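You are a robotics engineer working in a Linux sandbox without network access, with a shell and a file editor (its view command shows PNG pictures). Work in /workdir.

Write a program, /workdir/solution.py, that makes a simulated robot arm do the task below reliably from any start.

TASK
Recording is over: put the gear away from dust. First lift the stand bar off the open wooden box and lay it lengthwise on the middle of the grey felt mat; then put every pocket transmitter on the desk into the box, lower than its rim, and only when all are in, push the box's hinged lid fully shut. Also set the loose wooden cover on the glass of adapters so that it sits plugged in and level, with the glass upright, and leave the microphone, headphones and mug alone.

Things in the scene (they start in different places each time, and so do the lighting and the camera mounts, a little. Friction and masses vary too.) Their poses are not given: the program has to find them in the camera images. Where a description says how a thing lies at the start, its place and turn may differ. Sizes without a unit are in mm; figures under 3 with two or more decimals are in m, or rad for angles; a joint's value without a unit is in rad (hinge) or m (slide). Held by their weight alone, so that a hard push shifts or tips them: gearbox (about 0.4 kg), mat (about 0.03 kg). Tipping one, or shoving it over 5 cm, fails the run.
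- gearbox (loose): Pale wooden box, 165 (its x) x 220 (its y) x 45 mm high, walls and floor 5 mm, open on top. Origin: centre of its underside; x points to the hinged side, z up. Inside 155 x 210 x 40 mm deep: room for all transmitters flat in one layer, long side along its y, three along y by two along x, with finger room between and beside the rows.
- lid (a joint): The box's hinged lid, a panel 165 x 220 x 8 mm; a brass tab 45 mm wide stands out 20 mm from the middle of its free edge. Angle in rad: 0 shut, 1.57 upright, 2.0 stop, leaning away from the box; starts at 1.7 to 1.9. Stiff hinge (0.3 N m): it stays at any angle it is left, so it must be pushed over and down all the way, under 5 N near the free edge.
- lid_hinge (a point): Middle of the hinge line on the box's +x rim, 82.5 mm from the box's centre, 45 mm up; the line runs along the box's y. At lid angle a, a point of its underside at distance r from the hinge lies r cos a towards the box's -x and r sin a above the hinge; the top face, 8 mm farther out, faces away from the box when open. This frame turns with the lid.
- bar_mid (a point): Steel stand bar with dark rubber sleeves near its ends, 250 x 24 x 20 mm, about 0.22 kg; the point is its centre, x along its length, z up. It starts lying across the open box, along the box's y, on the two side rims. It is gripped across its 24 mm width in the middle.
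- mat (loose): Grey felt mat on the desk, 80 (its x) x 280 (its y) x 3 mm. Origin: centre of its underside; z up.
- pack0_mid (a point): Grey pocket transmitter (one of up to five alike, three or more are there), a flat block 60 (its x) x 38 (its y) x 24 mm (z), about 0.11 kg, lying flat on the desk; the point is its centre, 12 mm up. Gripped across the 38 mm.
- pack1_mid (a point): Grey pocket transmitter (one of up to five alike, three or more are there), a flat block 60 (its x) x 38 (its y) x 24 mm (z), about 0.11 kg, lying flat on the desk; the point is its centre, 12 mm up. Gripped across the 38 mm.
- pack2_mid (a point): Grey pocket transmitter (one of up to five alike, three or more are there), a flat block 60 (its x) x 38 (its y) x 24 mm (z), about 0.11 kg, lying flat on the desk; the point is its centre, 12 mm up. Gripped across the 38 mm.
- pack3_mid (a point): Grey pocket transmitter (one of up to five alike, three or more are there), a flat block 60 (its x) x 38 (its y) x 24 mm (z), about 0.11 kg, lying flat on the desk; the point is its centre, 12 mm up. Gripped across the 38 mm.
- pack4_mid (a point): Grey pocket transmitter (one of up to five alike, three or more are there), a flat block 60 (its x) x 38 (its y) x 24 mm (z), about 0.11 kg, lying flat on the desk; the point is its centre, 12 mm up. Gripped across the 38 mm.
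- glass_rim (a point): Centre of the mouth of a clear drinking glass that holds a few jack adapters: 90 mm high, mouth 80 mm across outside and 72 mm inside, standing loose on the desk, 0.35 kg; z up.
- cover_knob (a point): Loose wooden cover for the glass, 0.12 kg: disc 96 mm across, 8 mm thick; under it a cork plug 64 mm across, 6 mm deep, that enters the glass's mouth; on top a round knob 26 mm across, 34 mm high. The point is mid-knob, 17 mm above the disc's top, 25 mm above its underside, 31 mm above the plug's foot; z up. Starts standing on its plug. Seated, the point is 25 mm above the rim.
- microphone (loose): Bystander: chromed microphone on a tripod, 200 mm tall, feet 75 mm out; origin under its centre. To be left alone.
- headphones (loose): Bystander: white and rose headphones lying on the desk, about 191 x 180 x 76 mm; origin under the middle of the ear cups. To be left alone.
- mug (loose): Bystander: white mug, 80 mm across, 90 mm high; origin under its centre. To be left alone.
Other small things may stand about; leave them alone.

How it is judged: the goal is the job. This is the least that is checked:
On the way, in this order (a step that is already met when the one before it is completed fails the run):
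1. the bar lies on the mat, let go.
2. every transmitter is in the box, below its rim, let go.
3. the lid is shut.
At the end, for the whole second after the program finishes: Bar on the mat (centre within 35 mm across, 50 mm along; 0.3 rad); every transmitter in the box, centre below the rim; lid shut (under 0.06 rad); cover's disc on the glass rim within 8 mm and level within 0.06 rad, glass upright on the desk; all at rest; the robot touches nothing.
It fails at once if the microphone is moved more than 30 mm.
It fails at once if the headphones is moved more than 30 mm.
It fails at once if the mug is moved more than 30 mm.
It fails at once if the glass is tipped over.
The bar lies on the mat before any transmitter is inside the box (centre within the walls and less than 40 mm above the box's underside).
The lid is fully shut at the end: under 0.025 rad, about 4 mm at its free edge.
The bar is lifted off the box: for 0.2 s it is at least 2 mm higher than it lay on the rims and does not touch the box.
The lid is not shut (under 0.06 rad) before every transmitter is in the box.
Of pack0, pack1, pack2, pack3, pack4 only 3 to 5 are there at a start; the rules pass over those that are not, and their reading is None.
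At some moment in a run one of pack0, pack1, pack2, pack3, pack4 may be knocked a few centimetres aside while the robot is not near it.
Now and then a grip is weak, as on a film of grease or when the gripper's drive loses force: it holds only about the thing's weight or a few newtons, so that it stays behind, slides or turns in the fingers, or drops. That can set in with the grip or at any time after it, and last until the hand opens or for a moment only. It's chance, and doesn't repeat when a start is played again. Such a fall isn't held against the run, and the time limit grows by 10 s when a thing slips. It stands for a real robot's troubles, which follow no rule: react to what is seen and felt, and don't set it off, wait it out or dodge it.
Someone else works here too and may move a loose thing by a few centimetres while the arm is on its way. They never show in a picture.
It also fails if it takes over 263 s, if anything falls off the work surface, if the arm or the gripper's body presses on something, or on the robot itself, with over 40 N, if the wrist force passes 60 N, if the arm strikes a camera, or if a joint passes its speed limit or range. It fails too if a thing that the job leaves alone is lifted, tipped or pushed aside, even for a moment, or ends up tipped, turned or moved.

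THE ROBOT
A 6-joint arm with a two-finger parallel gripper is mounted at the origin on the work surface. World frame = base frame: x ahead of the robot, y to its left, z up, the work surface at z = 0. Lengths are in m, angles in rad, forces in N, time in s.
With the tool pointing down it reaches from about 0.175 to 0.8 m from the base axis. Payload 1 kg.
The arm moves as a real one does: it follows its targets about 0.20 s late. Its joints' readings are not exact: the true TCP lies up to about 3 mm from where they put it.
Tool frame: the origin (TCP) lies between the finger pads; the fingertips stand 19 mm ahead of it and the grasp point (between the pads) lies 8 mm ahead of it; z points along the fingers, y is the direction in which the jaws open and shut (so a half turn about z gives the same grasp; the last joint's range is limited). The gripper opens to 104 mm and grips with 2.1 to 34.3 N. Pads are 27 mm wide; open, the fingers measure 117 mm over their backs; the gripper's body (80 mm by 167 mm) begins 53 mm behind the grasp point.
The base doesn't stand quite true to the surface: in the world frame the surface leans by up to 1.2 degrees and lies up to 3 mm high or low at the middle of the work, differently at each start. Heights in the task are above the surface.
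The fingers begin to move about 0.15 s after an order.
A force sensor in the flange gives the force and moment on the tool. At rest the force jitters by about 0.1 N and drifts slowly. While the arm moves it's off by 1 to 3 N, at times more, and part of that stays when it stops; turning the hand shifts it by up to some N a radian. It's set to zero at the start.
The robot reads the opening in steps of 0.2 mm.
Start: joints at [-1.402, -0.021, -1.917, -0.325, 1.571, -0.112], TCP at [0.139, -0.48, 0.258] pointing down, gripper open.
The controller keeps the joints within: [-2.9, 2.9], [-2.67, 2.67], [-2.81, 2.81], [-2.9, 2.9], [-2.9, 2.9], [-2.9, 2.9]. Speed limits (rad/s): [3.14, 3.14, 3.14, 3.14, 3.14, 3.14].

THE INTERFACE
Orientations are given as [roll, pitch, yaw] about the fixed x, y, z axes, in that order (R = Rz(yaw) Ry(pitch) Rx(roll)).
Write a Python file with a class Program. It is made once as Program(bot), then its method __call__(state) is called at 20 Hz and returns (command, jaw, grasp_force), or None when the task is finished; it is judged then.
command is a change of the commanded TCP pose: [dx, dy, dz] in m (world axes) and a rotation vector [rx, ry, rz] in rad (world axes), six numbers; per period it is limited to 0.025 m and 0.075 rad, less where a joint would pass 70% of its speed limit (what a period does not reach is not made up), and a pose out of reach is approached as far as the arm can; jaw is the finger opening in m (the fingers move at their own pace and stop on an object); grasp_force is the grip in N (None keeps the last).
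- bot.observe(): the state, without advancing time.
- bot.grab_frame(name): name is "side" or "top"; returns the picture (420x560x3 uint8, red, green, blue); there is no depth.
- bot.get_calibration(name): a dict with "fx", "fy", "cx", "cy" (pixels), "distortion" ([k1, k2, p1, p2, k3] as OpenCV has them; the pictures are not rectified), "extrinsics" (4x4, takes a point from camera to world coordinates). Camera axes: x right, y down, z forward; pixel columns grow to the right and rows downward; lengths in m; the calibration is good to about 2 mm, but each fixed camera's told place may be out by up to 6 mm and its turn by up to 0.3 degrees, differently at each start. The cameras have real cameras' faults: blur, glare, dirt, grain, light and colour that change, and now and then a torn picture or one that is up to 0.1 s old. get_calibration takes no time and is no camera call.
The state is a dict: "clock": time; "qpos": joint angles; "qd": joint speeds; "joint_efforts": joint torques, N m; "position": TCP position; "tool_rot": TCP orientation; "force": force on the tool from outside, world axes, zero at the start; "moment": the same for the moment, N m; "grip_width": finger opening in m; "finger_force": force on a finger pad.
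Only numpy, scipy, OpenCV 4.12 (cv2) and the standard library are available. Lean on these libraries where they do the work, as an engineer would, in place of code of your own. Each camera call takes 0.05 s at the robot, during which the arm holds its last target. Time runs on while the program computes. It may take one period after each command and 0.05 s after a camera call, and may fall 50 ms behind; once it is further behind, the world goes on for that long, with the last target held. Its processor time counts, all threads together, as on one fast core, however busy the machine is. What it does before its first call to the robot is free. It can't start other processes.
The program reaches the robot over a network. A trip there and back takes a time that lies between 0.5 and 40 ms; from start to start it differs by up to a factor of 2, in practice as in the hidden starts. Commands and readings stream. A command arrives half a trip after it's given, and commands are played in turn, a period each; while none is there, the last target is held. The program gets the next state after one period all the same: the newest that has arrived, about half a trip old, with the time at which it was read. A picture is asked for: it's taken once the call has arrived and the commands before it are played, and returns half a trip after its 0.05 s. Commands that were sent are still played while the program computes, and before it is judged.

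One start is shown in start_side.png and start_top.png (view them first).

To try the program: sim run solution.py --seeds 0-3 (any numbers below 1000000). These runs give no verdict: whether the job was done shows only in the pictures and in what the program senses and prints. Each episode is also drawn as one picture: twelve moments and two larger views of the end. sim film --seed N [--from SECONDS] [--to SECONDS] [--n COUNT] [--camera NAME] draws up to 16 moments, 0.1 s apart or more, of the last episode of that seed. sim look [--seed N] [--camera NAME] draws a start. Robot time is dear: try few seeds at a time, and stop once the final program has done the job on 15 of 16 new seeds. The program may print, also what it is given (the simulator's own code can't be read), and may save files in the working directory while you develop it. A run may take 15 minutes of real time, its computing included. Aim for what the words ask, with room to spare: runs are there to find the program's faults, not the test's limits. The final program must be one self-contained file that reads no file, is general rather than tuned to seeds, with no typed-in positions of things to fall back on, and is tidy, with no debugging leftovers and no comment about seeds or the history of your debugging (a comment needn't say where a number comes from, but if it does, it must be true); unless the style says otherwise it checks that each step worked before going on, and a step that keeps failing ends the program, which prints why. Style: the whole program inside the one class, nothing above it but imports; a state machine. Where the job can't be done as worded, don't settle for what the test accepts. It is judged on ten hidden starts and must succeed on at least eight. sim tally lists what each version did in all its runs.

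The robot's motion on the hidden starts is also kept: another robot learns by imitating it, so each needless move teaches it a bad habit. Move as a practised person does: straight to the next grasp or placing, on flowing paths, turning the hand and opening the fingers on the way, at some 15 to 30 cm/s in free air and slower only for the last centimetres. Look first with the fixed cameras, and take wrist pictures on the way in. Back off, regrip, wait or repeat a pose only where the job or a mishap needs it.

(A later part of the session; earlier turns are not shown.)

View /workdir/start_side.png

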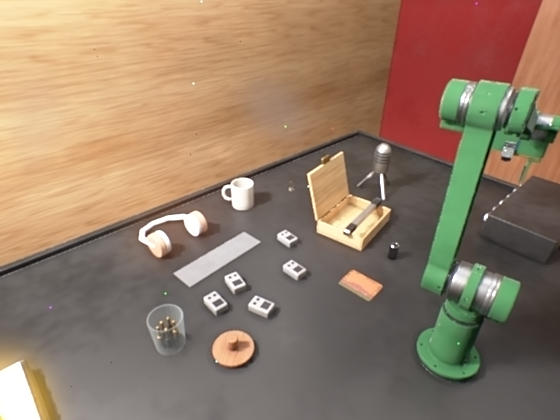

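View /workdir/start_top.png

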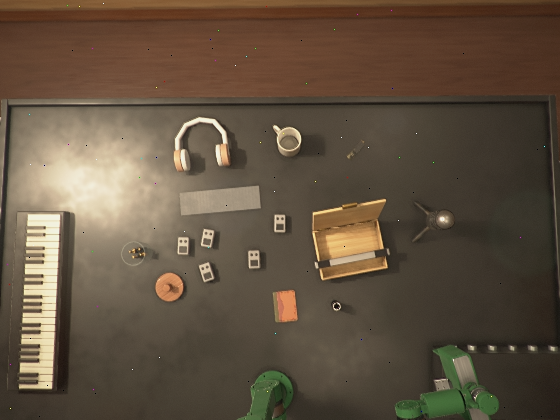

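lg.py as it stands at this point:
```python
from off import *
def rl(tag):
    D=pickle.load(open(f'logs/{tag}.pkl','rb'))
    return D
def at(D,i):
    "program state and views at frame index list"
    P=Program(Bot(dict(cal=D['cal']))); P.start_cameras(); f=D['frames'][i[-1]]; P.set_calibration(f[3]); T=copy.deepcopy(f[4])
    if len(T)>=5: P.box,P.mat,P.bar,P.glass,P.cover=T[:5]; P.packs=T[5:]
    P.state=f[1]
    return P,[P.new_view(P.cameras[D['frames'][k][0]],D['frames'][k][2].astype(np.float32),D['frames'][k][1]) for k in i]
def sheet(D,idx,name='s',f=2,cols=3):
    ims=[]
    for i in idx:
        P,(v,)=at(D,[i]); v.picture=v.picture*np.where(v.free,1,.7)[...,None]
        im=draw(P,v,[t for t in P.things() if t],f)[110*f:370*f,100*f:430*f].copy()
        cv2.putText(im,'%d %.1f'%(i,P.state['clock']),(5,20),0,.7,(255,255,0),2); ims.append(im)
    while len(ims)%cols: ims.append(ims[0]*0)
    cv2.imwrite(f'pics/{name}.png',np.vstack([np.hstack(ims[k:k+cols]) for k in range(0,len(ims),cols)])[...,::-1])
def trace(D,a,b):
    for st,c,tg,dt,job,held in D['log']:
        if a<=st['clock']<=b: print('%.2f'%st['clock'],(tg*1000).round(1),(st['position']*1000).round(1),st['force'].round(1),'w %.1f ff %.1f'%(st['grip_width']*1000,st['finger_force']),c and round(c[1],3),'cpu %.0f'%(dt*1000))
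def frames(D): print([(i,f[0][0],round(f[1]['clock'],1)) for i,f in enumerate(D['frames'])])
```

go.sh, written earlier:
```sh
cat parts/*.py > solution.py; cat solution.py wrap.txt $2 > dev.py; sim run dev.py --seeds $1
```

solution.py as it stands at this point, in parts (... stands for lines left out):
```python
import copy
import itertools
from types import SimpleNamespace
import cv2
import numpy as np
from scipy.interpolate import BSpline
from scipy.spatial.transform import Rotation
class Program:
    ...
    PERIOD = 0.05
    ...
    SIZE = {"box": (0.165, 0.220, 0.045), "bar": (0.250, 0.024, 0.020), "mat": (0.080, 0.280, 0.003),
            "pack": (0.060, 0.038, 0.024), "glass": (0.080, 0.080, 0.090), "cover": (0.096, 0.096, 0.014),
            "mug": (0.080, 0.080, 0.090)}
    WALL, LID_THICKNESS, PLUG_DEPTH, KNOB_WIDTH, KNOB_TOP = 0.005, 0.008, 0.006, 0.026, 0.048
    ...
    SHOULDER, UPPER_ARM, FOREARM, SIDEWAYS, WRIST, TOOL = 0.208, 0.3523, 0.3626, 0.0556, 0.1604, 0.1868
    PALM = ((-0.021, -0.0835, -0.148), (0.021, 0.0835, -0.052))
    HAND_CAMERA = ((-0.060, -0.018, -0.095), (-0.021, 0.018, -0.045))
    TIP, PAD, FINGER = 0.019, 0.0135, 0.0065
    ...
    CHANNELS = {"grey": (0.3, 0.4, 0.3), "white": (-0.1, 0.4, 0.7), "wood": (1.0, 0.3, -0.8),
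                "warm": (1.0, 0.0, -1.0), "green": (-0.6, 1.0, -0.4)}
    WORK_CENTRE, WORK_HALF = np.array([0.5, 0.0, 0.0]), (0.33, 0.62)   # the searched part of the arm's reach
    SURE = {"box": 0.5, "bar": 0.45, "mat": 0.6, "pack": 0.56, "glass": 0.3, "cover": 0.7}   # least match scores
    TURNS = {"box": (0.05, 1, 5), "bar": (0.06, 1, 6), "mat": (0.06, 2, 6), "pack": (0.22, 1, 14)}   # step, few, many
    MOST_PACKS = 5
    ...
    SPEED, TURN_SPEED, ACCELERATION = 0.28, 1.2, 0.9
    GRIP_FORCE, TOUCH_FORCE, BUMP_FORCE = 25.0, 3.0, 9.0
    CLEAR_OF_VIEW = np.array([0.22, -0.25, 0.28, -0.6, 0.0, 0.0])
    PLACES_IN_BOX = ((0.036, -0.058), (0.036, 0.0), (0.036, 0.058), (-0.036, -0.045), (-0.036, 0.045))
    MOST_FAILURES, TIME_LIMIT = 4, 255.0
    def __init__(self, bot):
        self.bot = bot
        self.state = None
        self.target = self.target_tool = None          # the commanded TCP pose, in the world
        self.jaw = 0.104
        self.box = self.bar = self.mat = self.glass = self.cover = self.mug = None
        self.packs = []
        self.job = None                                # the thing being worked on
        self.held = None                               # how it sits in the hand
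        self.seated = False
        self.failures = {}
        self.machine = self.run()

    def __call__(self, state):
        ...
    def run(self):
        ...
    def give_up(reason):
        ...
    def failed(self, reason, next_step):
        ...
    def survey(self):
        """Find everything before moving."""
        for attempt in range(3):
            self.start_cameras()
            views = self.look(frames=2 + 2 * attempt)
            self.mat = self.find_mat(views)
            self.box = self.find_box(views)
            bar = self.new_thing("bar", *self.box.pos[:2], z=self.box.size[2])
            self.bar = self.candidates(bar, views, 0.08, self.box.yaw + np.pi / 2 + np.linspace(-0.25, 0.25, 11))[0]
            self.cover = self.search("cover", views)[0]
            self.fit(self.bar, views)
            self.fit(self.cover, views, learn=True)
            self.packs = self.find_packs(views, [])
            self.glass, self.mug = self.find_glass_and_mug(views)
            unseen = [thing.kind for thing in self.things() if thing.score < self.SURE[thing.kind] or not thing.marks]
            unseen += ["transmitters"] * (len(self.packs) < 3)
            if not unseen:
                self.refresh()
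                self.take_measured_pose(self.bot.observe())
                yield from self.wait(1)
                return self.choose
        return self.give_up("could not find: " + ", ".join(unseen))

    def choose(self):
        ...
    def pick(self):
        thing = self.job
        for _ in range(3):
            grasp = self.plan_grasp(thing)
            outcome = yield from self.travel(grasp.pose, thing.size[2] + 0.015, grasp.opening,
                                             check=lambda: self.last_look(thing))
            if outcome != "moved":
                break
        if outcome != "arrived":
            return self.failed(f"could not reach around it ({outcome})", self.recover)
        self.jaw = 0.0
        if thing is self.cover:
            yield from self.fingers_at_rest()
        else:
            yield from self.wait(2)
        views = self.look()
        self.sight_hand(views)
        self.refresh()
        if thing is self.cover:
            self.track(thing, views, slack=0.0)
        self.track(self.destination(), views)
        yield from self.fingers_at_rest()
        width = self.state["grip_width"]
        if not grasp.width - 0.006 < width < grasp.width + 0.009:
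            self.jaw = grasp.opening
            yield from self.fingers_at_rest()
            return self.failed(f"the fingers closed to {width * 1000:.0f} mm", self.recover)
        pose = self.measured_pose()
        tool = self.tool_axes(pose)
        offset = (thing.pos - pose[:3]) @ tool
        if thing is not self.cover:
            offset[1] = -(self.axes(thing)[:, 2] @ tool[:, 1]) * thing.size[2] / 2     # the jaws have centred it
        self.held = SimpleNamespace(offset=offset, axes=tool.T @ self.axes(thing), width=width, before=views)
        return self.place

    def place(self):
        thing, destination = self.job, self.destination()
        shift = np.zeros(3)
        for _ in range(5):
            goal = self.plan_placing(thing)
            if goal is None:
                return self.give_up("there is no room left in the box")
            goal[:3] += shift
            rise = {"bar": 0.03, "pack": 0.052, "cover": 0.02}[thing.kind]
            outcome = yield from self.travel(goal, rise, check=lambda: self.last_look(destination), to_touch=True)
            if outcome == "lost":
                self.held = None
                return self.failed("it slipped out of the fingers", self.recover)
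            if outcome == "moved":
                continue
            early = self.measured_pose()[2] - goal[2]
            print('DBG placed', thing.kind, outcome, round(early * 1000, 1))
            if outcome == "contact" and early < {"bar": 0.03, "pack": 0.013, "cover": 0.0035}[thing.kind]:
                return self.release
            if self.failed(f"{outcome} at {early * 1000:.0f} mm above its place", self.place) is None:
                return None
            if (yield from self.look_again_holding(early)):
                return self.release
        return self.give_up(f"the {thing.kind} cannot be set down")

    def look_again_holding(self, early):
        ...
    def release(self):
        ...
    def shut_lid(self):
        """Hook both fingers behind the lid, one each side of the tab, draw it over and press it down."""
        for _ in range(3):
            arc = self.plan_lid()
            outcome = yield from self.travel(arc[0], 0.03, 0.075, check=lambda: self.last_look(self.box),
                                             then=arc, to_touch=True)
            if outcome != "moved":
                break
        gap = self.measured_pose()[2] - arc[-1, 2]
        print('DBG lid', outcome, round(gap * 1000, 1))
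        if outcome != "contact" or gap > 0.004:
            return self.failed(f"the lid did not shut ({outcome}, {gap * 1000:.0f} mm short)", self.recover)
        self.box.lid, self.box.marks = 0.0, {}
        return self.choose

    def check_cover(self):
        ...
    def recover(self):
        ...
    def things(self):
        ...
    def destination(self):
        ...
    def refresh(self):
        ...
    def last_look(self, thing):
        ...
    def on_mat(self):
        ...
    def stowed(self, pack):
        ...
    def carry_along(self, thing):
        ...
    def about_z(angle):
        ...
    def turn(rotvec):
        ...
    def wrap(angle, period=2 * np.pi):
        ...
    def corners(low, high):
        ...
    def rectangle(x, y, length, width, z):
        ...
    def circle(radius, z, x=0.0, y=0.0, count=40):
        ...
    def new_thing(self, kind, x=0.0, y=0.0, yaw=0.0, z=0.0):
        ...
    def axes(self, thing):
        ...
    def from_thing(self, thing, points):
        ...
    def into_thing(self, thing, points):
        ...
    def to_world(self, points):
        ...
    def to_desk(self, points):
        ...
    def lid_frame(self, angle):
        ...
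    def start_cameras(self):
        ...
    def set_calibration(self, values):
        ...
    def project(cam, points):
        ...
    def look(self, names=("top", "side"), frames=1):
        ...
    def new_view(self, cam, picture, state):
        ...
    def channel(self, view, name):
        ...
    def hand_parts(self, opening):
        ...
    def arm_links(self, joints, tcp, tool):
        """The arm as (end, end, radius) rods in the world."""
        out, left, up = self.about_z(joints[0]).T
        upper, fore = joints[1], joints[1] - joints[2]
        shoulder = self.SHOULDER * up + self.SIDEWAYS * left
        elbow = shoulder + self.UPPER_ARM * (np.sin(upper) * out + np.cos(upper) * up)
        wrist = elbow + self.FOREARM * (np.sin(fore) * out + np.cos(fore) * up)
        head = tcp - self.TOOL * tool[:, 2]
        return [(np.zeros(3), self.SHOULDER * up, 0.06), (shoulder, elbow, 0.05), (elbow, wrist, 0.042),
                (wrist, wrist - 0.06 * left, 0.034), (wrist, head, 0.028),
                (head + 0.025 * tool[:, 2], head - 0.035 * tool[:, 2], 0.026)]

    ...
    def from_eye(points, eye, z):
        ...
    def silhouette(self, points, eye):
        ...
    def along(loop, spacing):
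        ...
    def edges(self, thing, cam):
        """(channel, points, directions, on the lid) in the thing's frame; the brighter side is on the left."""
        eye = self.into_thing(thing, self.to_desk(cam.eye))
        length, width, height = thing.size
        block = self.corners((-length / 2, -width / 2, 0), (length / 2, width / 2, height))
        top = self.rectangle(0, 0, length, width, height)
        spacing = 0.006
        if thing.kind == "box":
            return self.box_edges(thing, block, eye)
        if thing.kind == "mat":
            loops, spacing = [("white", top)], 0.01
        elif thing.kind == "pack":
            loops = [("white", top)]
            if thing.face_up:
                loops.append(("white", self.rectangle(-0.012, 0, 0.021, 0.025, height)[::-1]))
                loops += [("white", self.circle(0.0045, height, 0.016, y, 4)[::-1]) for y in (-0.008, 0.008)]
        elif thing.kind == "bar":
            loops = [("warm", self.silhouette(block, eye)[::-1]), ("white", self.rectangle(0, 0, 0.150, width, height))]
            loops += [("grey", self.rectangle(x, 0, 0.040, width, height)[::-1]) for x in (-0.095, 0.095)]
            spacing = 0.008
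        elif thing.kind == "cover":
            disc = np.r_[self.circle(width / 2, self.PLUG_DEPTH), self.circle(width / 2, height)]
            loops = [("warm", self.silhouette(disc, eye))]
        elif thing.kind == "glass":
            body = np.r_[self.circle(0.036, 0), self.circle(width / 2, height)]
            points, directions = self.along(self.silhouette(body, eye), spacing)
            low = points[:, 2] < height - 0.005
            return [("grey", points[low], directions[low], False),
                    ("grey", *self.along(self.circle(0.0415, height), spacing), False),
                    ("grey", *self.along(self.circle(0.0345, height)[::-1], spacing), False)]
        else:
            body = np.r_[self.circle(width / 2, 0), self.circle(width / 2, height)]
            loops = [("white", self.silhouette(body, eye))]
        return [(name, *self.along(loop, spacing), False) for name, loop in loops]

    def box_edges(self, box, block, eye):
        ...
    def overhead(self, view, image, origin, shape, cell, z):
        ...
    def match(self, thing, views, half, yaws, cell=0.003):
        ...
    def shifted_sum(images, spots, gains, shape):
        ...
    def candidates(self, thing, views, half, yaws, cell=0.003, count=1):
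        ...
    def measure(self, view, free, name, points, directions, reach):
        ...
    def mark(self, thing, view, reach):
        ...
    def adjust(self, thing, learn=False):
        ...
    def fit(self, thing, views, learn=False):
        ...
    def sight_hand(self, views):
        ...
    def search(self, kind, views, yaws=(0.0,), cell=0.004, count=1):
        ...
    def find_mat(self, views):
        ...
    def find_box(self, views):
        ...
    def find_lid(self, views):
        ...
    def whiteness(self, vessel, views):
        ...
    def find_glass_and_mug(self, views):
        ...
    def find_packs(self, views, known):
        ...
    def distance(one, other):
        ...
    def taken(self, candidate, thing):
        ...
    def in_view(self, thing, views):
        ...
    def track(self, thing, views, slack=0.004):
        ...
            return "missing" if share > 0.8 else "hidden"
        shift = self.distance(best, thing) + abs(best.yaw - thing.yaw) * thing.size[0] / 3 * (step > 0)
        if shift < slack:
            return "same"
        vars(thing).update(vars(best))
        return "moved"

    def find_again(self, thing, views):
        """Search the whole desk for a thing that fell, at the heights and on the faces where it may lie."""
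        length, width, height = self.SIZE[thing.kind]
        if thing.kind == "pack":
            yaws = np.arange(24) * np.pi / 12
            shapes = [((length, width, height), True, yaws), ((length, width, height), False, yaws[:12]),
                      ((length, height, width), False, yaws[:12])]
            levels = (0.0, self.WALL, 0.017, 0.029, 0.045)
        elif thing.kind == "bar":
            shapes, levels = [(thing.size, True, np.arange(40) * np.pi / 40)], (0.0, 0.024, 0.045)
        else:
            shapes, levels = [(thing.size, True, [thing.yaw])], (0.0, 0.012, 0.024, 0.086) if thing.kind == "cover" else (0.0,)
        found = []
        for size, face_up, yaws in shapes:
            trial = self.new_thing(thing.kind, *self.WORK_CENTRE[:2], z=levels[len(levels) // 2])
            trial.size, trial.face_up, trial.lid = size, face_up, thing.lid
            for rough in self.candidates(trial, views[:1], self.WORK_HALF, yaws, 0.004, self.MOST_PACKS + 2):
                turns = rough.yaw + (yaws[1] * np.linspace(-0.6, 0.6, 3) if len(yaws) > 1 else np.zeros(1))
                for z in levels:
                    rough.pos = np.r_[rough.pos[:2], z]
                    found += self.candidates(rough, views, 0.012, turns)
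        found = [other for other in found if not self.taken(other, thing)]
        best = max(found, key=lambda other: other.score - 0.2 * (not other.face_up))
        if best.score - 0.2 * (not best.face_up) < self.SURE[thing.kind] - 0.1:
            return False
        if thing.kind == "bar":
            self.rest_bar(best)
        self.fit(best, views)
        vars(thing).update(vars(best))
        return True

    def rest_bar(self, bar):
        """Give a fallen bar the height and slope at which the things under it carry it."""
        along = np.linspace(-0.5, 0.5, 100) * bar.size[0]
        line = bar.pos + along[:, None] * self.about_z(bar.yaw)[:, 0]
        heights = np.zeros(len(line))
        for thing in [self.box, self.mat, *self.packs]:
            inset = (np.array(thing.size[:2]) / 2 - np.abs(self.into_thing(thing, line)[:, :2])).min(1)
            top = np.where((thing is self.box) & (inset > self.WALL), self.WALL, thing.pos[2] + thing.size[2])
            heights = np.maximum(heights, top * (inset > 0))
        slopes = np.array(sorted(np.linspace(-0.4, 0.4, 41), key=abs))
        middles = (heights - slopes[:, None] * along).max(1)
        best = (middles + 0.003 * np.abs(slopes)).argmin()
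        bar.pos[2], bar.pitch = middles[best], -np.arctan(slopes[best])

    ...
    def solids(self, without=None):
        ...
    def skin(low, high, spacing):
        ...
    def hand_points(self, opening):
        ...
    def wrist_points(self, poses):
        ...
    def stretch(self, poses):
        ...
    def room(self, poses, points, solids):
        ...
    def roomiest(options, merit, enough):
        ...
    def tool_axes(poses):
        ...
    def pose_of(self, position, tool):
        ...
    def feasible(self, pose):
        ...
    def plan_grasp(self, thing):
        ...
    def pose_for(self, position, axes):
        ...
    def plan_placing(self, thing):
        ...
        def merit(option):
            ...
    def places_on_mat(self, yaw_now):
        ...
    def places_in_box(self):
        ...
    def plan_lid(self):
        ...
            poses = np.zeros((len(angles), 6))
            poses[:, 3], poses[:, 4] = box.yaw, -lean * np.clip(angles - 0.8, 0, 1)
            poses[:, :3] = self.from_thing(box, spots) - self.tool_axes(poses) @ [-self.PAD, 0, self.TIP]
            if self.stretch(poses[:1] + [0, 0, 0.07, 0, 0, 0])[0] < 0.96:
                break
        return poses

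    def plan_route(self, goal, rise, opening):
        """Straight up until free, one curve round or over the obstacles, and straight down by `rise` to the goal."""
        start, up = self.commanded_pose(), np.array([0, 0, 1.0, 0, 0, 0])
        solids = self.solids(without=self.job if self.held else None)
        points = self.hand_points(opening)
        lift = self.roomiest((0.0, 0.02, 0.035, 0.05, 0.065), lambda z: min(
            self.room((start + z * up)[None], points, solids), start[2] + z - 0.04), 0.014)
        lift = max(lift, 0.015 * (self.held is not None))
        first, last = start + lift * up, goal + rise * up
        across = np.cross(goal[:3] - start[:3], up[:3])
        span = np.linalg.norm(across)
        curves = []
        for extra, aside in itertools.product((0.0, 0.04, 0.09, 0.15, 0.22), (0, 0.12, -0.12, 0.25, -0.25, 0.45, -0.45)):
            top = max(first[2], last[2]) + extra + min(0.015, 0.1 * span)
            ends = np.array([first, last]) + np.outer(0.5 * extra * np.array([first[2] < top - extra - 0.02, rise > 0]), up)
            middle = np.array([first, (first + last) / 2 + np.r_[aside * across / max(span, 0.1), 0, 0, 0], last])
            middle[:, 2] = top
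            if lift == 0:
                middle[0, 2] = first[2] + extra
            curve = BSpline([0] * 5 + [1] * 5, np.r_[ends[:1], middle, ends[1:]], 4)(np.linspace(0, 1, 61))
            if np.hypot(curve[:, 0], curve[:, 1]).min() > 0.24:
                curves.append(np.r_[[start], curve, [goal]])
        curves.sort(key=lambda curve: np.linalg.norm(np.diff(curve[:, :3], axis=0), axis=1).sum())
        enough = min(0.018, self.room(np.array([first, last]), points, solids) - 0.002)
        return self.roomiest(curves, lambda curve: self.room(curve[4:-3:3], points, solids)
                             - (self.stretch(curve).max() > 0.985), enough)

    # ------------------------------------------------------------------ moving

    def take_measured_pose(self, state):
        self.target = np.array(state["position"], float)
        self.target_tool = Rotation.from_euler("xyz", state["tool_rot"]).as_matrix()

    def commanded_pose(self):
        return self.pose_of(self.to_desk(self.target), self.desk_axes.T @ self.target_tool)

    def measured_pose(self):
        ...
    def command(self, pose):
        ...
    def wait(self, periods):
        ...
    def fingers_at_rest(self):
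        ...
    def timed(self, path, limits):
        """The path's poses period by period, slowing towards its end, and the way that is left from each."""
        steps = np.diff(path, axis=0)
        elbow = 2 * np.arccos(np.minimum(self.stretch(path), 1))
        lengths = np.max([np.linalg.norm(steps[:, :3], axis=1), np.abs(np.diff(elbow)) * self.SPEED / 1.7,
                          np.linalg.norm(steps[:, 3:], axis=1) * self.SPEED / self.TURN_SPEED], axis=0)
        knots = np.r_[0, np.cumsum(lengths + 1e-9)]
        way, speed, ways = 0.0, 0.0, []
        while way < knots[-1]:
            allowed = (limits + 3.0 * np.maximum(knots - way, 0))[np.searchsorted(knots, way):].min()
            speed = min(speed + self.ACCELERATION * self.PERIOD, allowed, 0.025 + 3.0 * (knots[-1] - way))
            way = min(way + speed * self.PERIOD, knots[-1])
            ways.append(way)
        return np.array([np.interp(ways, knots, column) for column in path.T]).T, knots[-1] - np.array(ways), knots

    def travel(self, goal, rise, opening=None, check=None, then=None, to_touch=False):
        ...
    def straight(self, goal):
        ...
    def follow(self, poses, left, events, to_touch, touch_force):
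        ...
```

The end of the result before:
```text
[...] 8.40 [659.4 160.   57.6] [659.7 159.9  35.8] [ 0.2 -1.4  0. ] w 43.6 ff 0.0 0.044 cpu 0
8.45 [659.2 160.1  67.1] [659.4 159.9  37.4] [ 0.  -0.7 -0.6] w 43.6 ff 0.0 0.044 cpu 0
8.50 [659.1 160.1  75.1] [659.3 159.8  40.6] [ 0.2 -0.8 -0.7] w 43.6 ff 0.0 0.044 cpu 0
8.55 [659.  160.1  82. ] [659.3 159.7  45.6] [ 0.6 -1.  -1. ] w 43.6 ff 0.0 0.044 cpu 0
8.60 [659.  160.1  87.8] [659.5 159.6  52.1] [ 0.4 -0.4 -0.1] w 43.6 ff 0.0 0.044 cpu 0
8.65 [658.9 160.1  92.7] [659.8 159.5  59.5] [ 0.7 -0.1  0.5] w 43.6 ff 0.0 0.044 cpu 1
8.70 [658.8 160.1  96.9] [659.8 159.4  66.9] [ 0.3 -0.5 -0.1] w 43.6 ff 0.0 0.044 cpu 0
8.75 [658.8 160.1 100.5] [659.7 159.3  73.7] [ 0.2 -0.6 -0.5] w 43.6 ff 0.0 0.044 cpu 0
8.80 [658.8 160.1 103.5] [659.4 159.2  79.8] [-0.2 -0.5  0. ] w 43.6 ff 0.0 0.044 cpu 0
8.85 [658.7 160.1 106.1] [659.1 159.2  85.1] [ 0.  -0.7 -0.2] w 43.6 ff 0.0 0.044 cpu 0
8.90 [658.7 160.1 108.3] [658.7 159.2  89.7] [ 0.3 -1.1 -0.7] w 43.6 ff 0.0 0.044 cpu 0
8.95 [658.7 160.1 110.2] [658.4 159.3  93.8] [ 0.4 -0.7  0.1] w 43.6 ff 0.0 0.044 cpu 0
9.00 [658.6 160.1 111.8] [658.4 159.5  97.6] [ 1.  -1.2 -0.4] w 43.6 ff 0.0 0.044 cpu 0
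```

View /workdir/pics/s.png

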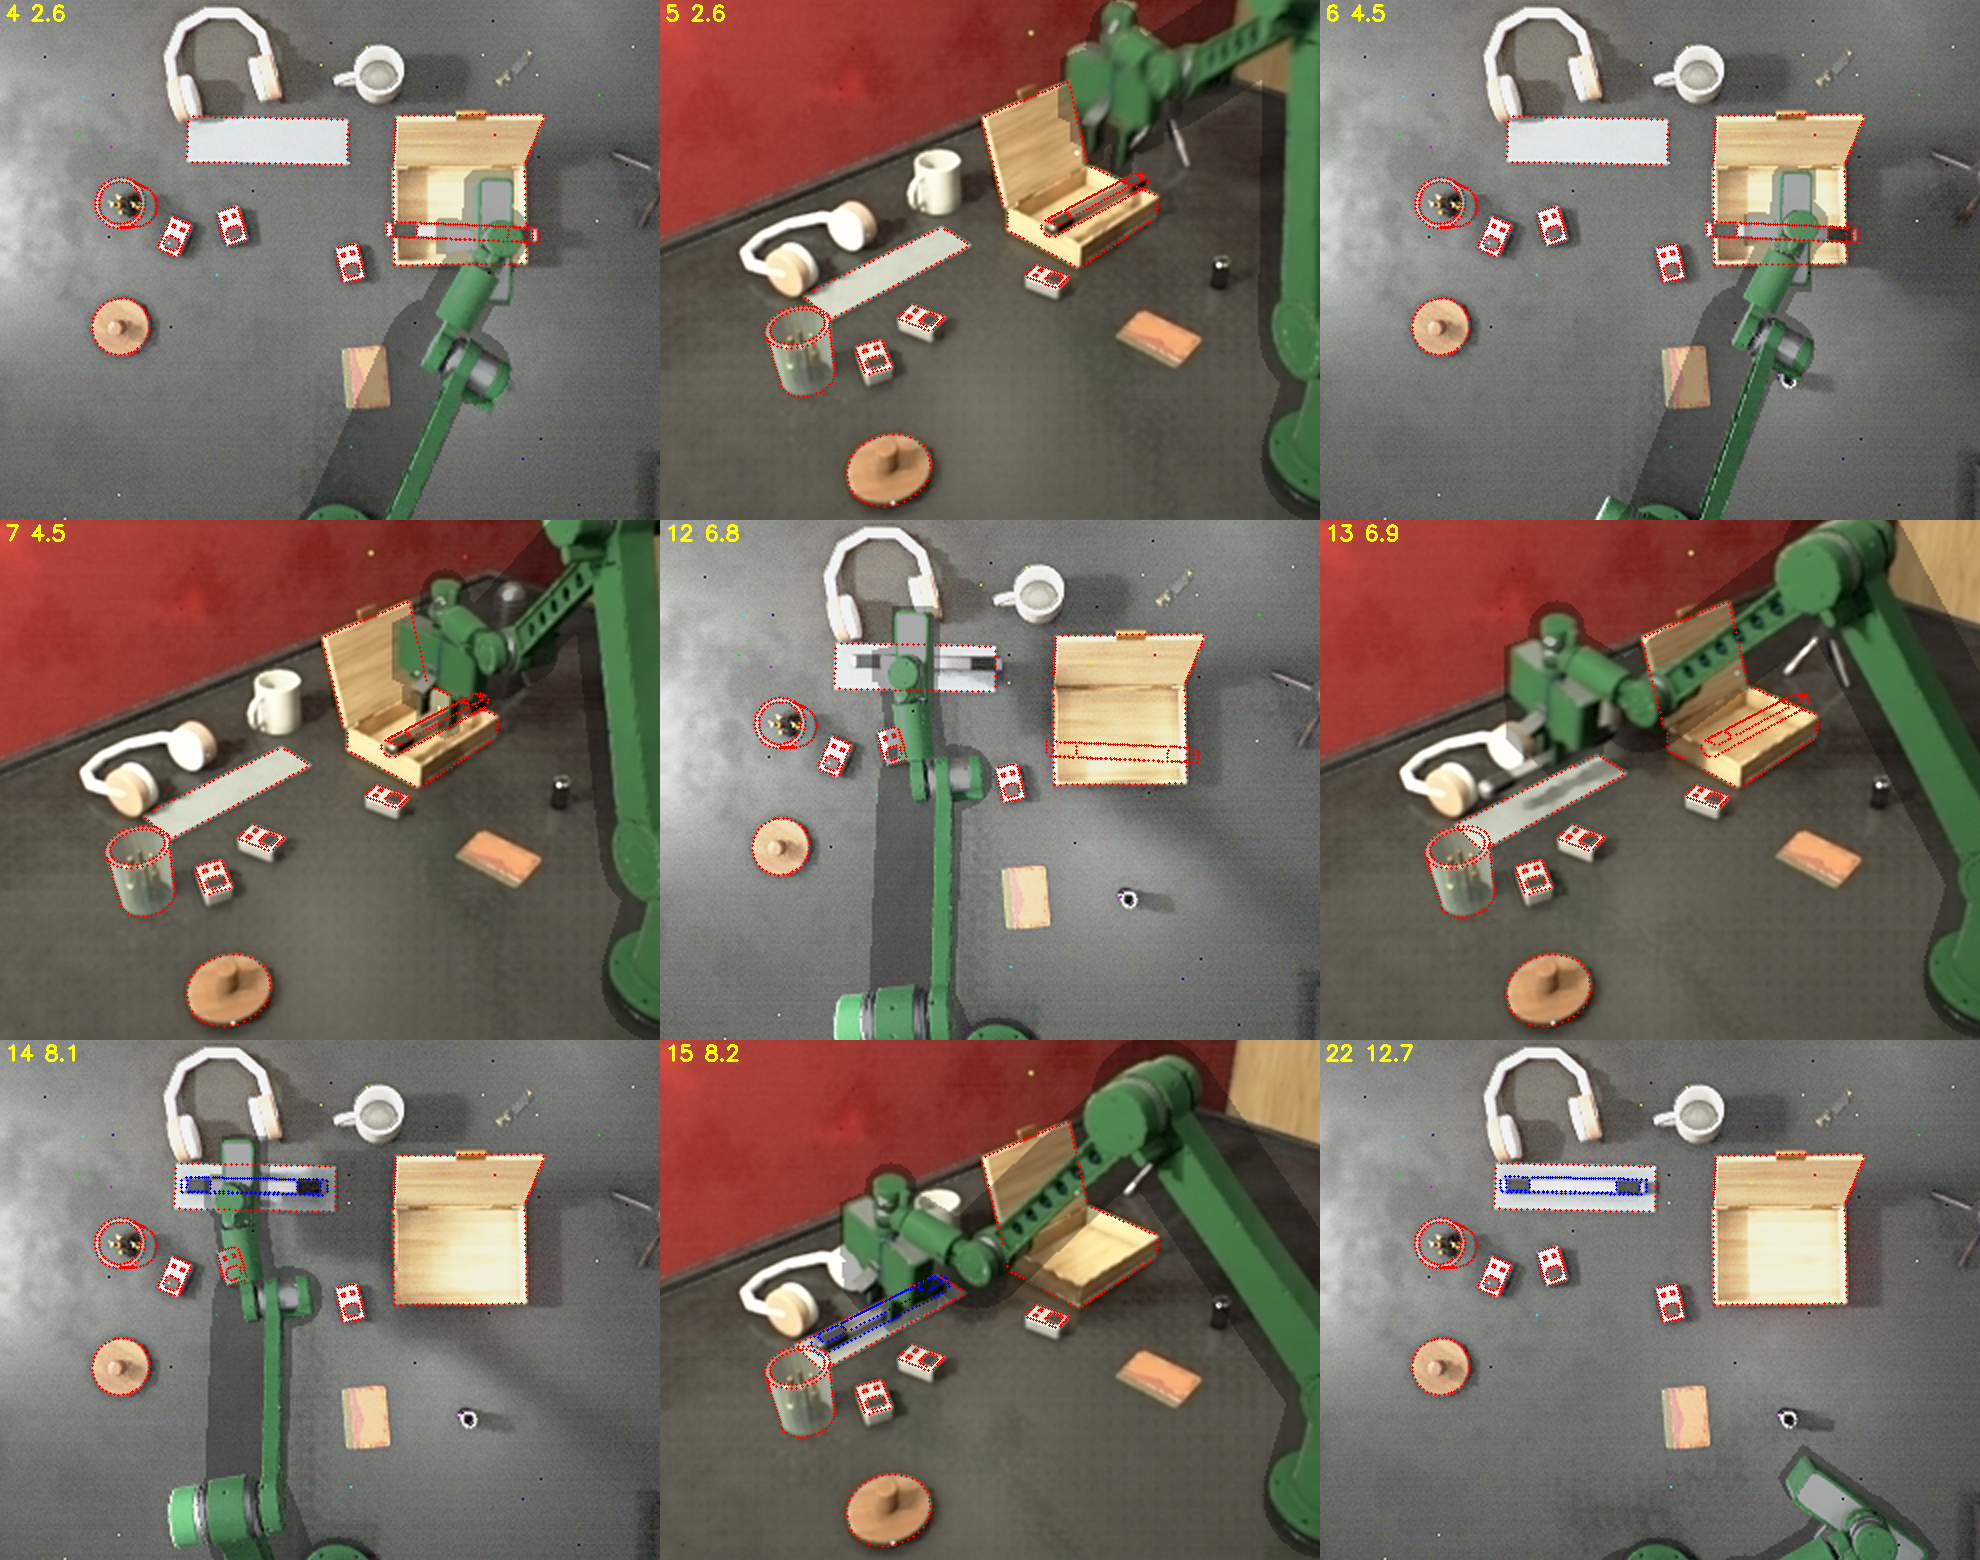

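```bash
cd /workdir; cat > ed.py <<'E'
def sub(f,*pairs):
    p='parts/'+{'a':'a_head','b':'b_states','c':'c_vision','d':'d_motion'}[f]+'.py'; s=open(p).read()
    for a,b in zip(pairs[::2],pairs[1::2]):
        assert a in s,a
        s=s.replace(a,b)
    open(p,'w').write(s)
def between(f,a,b,new):
    p='parts/'+{'a':'a_head','b':'b_states','c':'c_vision','d':'d_motion'}[f]+'.py'; s=open(p).read()
    i=s.index(a); j=s.index(b,i) if b else len(s)
    open(p,'w').write(s[:i]+new+s[j:])
E
python3 - <<'E'
from ed import *
between('c','            loops = [("warm", self.silhouette(block, eye)[::-1])','        elif thing.kind == "cover"','''            # What stands out depends on what it lies on: the dark desk, the pale mat or the wood.
            steel = [("white", self.rectangle(0, 0, 0.150, width, height))]
            sleeves = [("grey", self.rectangle(x, 0, 0.040, width, height)[::-1]) for x in (-0.095, 0.095)]
            if thing.pos[2] < 0.002:
                loops = steel + [("white", self.rectangle(x, 0, 0.010, width, height)) for x in (-0.12, 0.12)]
            elif thing.pos[2] < 0.01:
                loops = sleeves
            else:
                loops = steel + sleeves + [("warm", self.silhouette(block, eye)[::-1])]
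''')
sub('c','(shoulder, elbow, 0.05), (elbow, wrist, 0.042),','(shoulder, elbow, 0.05),\n                (elbow + 0.03 * left, elbow - 0.03 * left, 0.05), (elbow - 0.025 * left, wrist - 0.025 * left, 0.03),')
between('c','    def find_again(','    def rest_bar','''    def find_again(self, thing, views):
        """Search the whole desk for a thing that fell, on each face and at each height where it may lie."""
        length, width, height = size = self.SIZE[thing.kind]
        if thing.kind == "pack":
            yaws, levels = np.arange(24) * np.pi / 12, (0.017, 0.0, self.WALL, 0.029, 0.045)
            shapes = [(size, True, yaws, levels), (size, False, yaws[:12], levels),
                      ((length, height, width), False, yaws[:12], levels)]
        elif thing.kind == "bar":
            shapes = [(size, True, np.arange(40) * np.pi / 40, levels) for levels in ((0.0,), (0.003,), (0.035, 0.02, 0.045))]
        else:
            shapes = [(size, True, [thing.yaw], levels) for levels in [(0.0,)] + [(0.012, 0.024), (0.086,)] * (thing is self.cover)]
        found = []
        for size, face_up, yaws, levels in shapes:
            trial = self.new_thing(thing.kind, *self.WORK_CENTRE[:2], z=levels[0])
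            trial.size, trial.face_up, trial.lid = size, face_up, thing.lid
            for rough in self.candidates(trial, views[:1], self.WORK_HALF, yaws, 0.004, self.MOST_PACKS + 2):
                turns = rough.yaw + (yaws[1] * np.linspace(-0.6, 0.6, 3) if len(yaws) > 1 else np.zeros(1))
                for z in levels:
                    rough.pos = np.r_[rough.pos[:2], z]
                    found += self.candidates(rough, views, 0.012, turns)
        found = [other for other in found if not self.taken(other, thing)]
        best = max(found, key=lambda other: other.score - 0.2 * (not other.face_up))
        if best.score - 0.2 * (not best.face_up) < self.SURE[thing.kind] - 0.1:
            return False
        if thing.kind == "bar":
            self.rest_bar(best)
        self.fit(best, views)
        vars(thing).update(vars(best))
        return True

''')
sub('a','    TIP, PAD,','    START = np.array([0.139, -0.480, 0.258, -1.29, 0.0, 0.0])     # the first commanded pose, in the world\n    TIP, PAD,')
sub('b','        self.target = self.target_tool = None          # the commanded TCP pose, in the world','        self.target, self.target_tool = self.START[:3], self.tool_axes(self.START)     # as commanded, in the world',
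'                self.take_measured_pose(self.bot.observe())\n','')
between('b','        for _ in range(3):\n            grasp =','        if outcome != "arrived"','''        for check in (lambda: self.last_look(thing), None):
            grasp = self.plan_grasp(thing)
            outcome = yield from self.travel(grasp.pose, thing.size[2] + 0.015, grasp.opening, check)
            if outcome != "moved":
                break
''')
sub('b','''        shift = np.zeros(3)
        for _ in range(5):''','''        outcome = None
        for _ in range(5):''','            goal[:3] += shift\n','',
'''            outcome = yield from self.travel(goal, rise, check=lambda: self.last_look(destination), to_touch=True)''','''            check = None if outcome else lambda: self.last_look(destination)
            outcome = yield from self.travel(goal, rise, check=check, to_touch=True)''',
'''        for _ in range(3):
            arc = self.plan_lid()
            outcome = yield from self.travel(arc[0], 0.03, 0.075, check=lambda: self.last_look(self.box),
                                             then=arc, to_touch=True)''','''        for check in (lambda: self.last_look(self.box), None):
            arc = self.plan_lid()
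            outcome = yield from self.travel(arc[0], 0.03, 0.075, check, then=arc, to_touch=True)''')
between('d','    def plan_route(','    # ------------------------------------------------------------------ moving','''    def plan_route(self, goal, rise, opening):
        """Straight up until free, one arc round or over the obstacles, and straight down by `rise` to the goal."""
        start, up = self.commanded_pose(), np.array([0, 0, 1.0, 0, 0, 0])
        solids = self.solids(without=self.job if self.held else None)
        points = self.hand_points(opening)
        lowest = (points @ self.tool_axes(start)[2]).min() + start[2]
        lift = self.roomiest((0.0, 0.015, 0.03, 0.045, 0.06), lambda z: min(
            self.room((start + z * up)[None], points, solids), lowest + z - 0.005), 0.014)
        first, last = start + lift * up, goal + rise * up
        across = np.cross(goal[:3] - start[:3], up[:3])
        span = np.linalg.norm(across)
        if lift == 0 and span < 0.06:
            last[2] = min(last[2], max(first[2], goal[2]))
        curves = []
        for extra, aside in itertools.product((0.0, 0.03, 0.07, 0.12, 0.2), (0, 0.12, -0.12, 0.25, -0.25, 0.45, -0.45)):
            bow = min(0.04, 0.2 * span) + extra
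            rising = lift > 0 or last[2] > first[2] + 0.02
            middle = np.array([first, (first + last) / 2 + np.r_[aside * across / max(span, 0.1), 0, 0, 0], last])
            middle[:, 2] = max(first[2] + (bow if rising else extra), last[2] + bow * (rise > 0))
            if not rising:
                middle[0, 2] = first[2] + extra
            ends = np.array([first + 0.5 * extra * rising * up, last + 0.5 * extra * (rise > 0) * up])
            curve = BSpline([0] * 5 + [1] * 5, np.r_[ends[:1], middle, ends[1:]], 4)(np.linspace(0, 1, 61))
            if np.hypot(curve[:, 0], curve[:, 1]).min() > 0.24:
                curves.append(np.r_[[start], curve, [goal]])
        curves.sort(key=lambda curve: np.linalg.norm(np.diff(curve[:, :3], axis=0), axis=1).sum())
        enough = min(0.018, self.room(np.array([first, last]), points, solids) - 0.002)
        return self.roomiest(curves, lambda curve: self.room(curve[4:-3:3], points, solids)
                             - (self.stretch(curve).max() > 0.985), enough)

''')
sub('d','''        way, speed, ways = 0.0, 0.0, []
''','''        bends = np.linalg.norm(np.diff(steps[:, :3] / (lengths[:, None] + 1e-9), axis=0), axis=1)
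        radii = (lengths[1:] + lengths[:-1]) / 2 / (bends + 1e-9)
        limits = np.minimum(limits, np.r_[self.SPEED, np.maximum(np.sqrt(1.6 * radii), 0.08), self.SPEED])
        way, speed, ways = 0.0, 0.0, []
''')
E
python3 - <<'E'
from lg import *
D=rl('7184')
for idx in ([14,15],[22,25]):
    P,V=at(D,idx); print([(round(c.score,2),c.pos) for c in P.candidates(P.bar,V,.04,[P.bar.yaw],count=2)],P.track(P.bar,V),P.bar.pos,P.find_again(P.bar,V),P.bar.pos,P.bar.score)
E
time sh go.sh 3
```

```text
[(0.73, array([0.66 , 0.165, 0.003])), (0.21, array([0.708, 0.144, 0.003]))] same [0.666 0.165 0.003] True [0.664 0.165 0.003] 0.7511100172996521
[(0.68, array([0.66 , 0.162, 0.003])), (0.26, array([0.708, 0.168, 0.003]))] moved [0.662 0.164 0.003] True [0.662 0.164 0.003] 0.6816834211349487
seed 3: ran (35.21 s, 0.35 s of it while the program computed)
  peaks (forces smoothed over 0.04 s; joint_speed as a share of its limit): {'wrist_N': 34.87, 'joint_speed': 0.48}; upsets: ['mat was moved 25 mm at 4.6 s', 'pack4 knocked at 32.2 s']
  printed:
    DBG look 2.5 bar same
    DBG plan bar [ 6.750e-01  1.400e-01  3.100e-02 -1.567e+00 -1.000e-03  1.030e-01] 8.6
    DBG look 5.5 mat moved
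    DBG plan bar [ 6.620e-01  1.610e-01  3.100e-02 -1.569e+00 -1.000e-03  1.030e-01] 8.6
    DBG placed bar contact 2.6
    DBG look 9.0 pack same
    DBG plan pack [ 0.591 -0.248  0.031  0.033 -0.    -0.002] 11.5
    DBG look 11.6 box same
    DBG placed pack contact -1.1
    DBG look 15.4 pack same
    DBG plan pack [ 0.589 -0.19   0.032  0.032 -0.    -0.001] 10.5
    DBG look 18.4 box same
    DBG placed pack contact -2.7
    DBG look 22.3 pack same
    DBG plan pack [ 0.516 -0.148  0.031  0.032  0.001 -0.002] 20.0
    DBG look 25.6 box same
    DBG placed pack contact -3.4
    DBG look 29.0 box same
    DBG lid contact 92.4
    30.8 s, box: the lid did not shut (contact, 92 mm short)
    Traceback (most recent call last):
      File "/workdir/dev.py", line 1203, in __call__
        try: c=Base.__call__(s, st)
               ~~~~~~~~~~~~~^^^^^^^
      File "/workdir/dev.py", line 67, in __call__
        return next(self.machine, None)
      File "/workdir/dev.py", line 74, in run
        step = yield from step()
               ^^^^^^^^^^^^^^^^^
      File "/workdir/dev.py", line 268, in recover
        self.find_lid(views)
        ~~~~~~~~~~~~~^^^^^^^
      File "/workdir/dev.py", line 727, in find_lid
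        found += self.candidates(self.box, views, 0.004, [self.box.yaw])
                 ~~~~~~~~~~~~~~~^^^^^^^^^^^^^^^^^^^^^^^^^^^^^^^^^^^^^^^^
      File "/workdir/dev.py", line 581, in candidates
        scores = self.match(thing, views, half, yaws, cell)
      File "/workdir/dev.py", line 552, in match
        spots = np.concatenate([rows[:, :2] for model in models for rows in model.values()]).astype(int)
                ~~~~~~~~~~~~~~^^^^^^^^^^^^^^^^^^^^^^^^^^^^^^^^^^^^^^^^^^^^^^^^^^^^^^^^^^^^^^
    ValueError: need at least one array to concatenate
    
    log 7184
seed 3 drawn, picture: /workdir/pics/film_27_3.png
1 run

real	3m7.138s
user	0m0.080s
sys	0m0.038s
```

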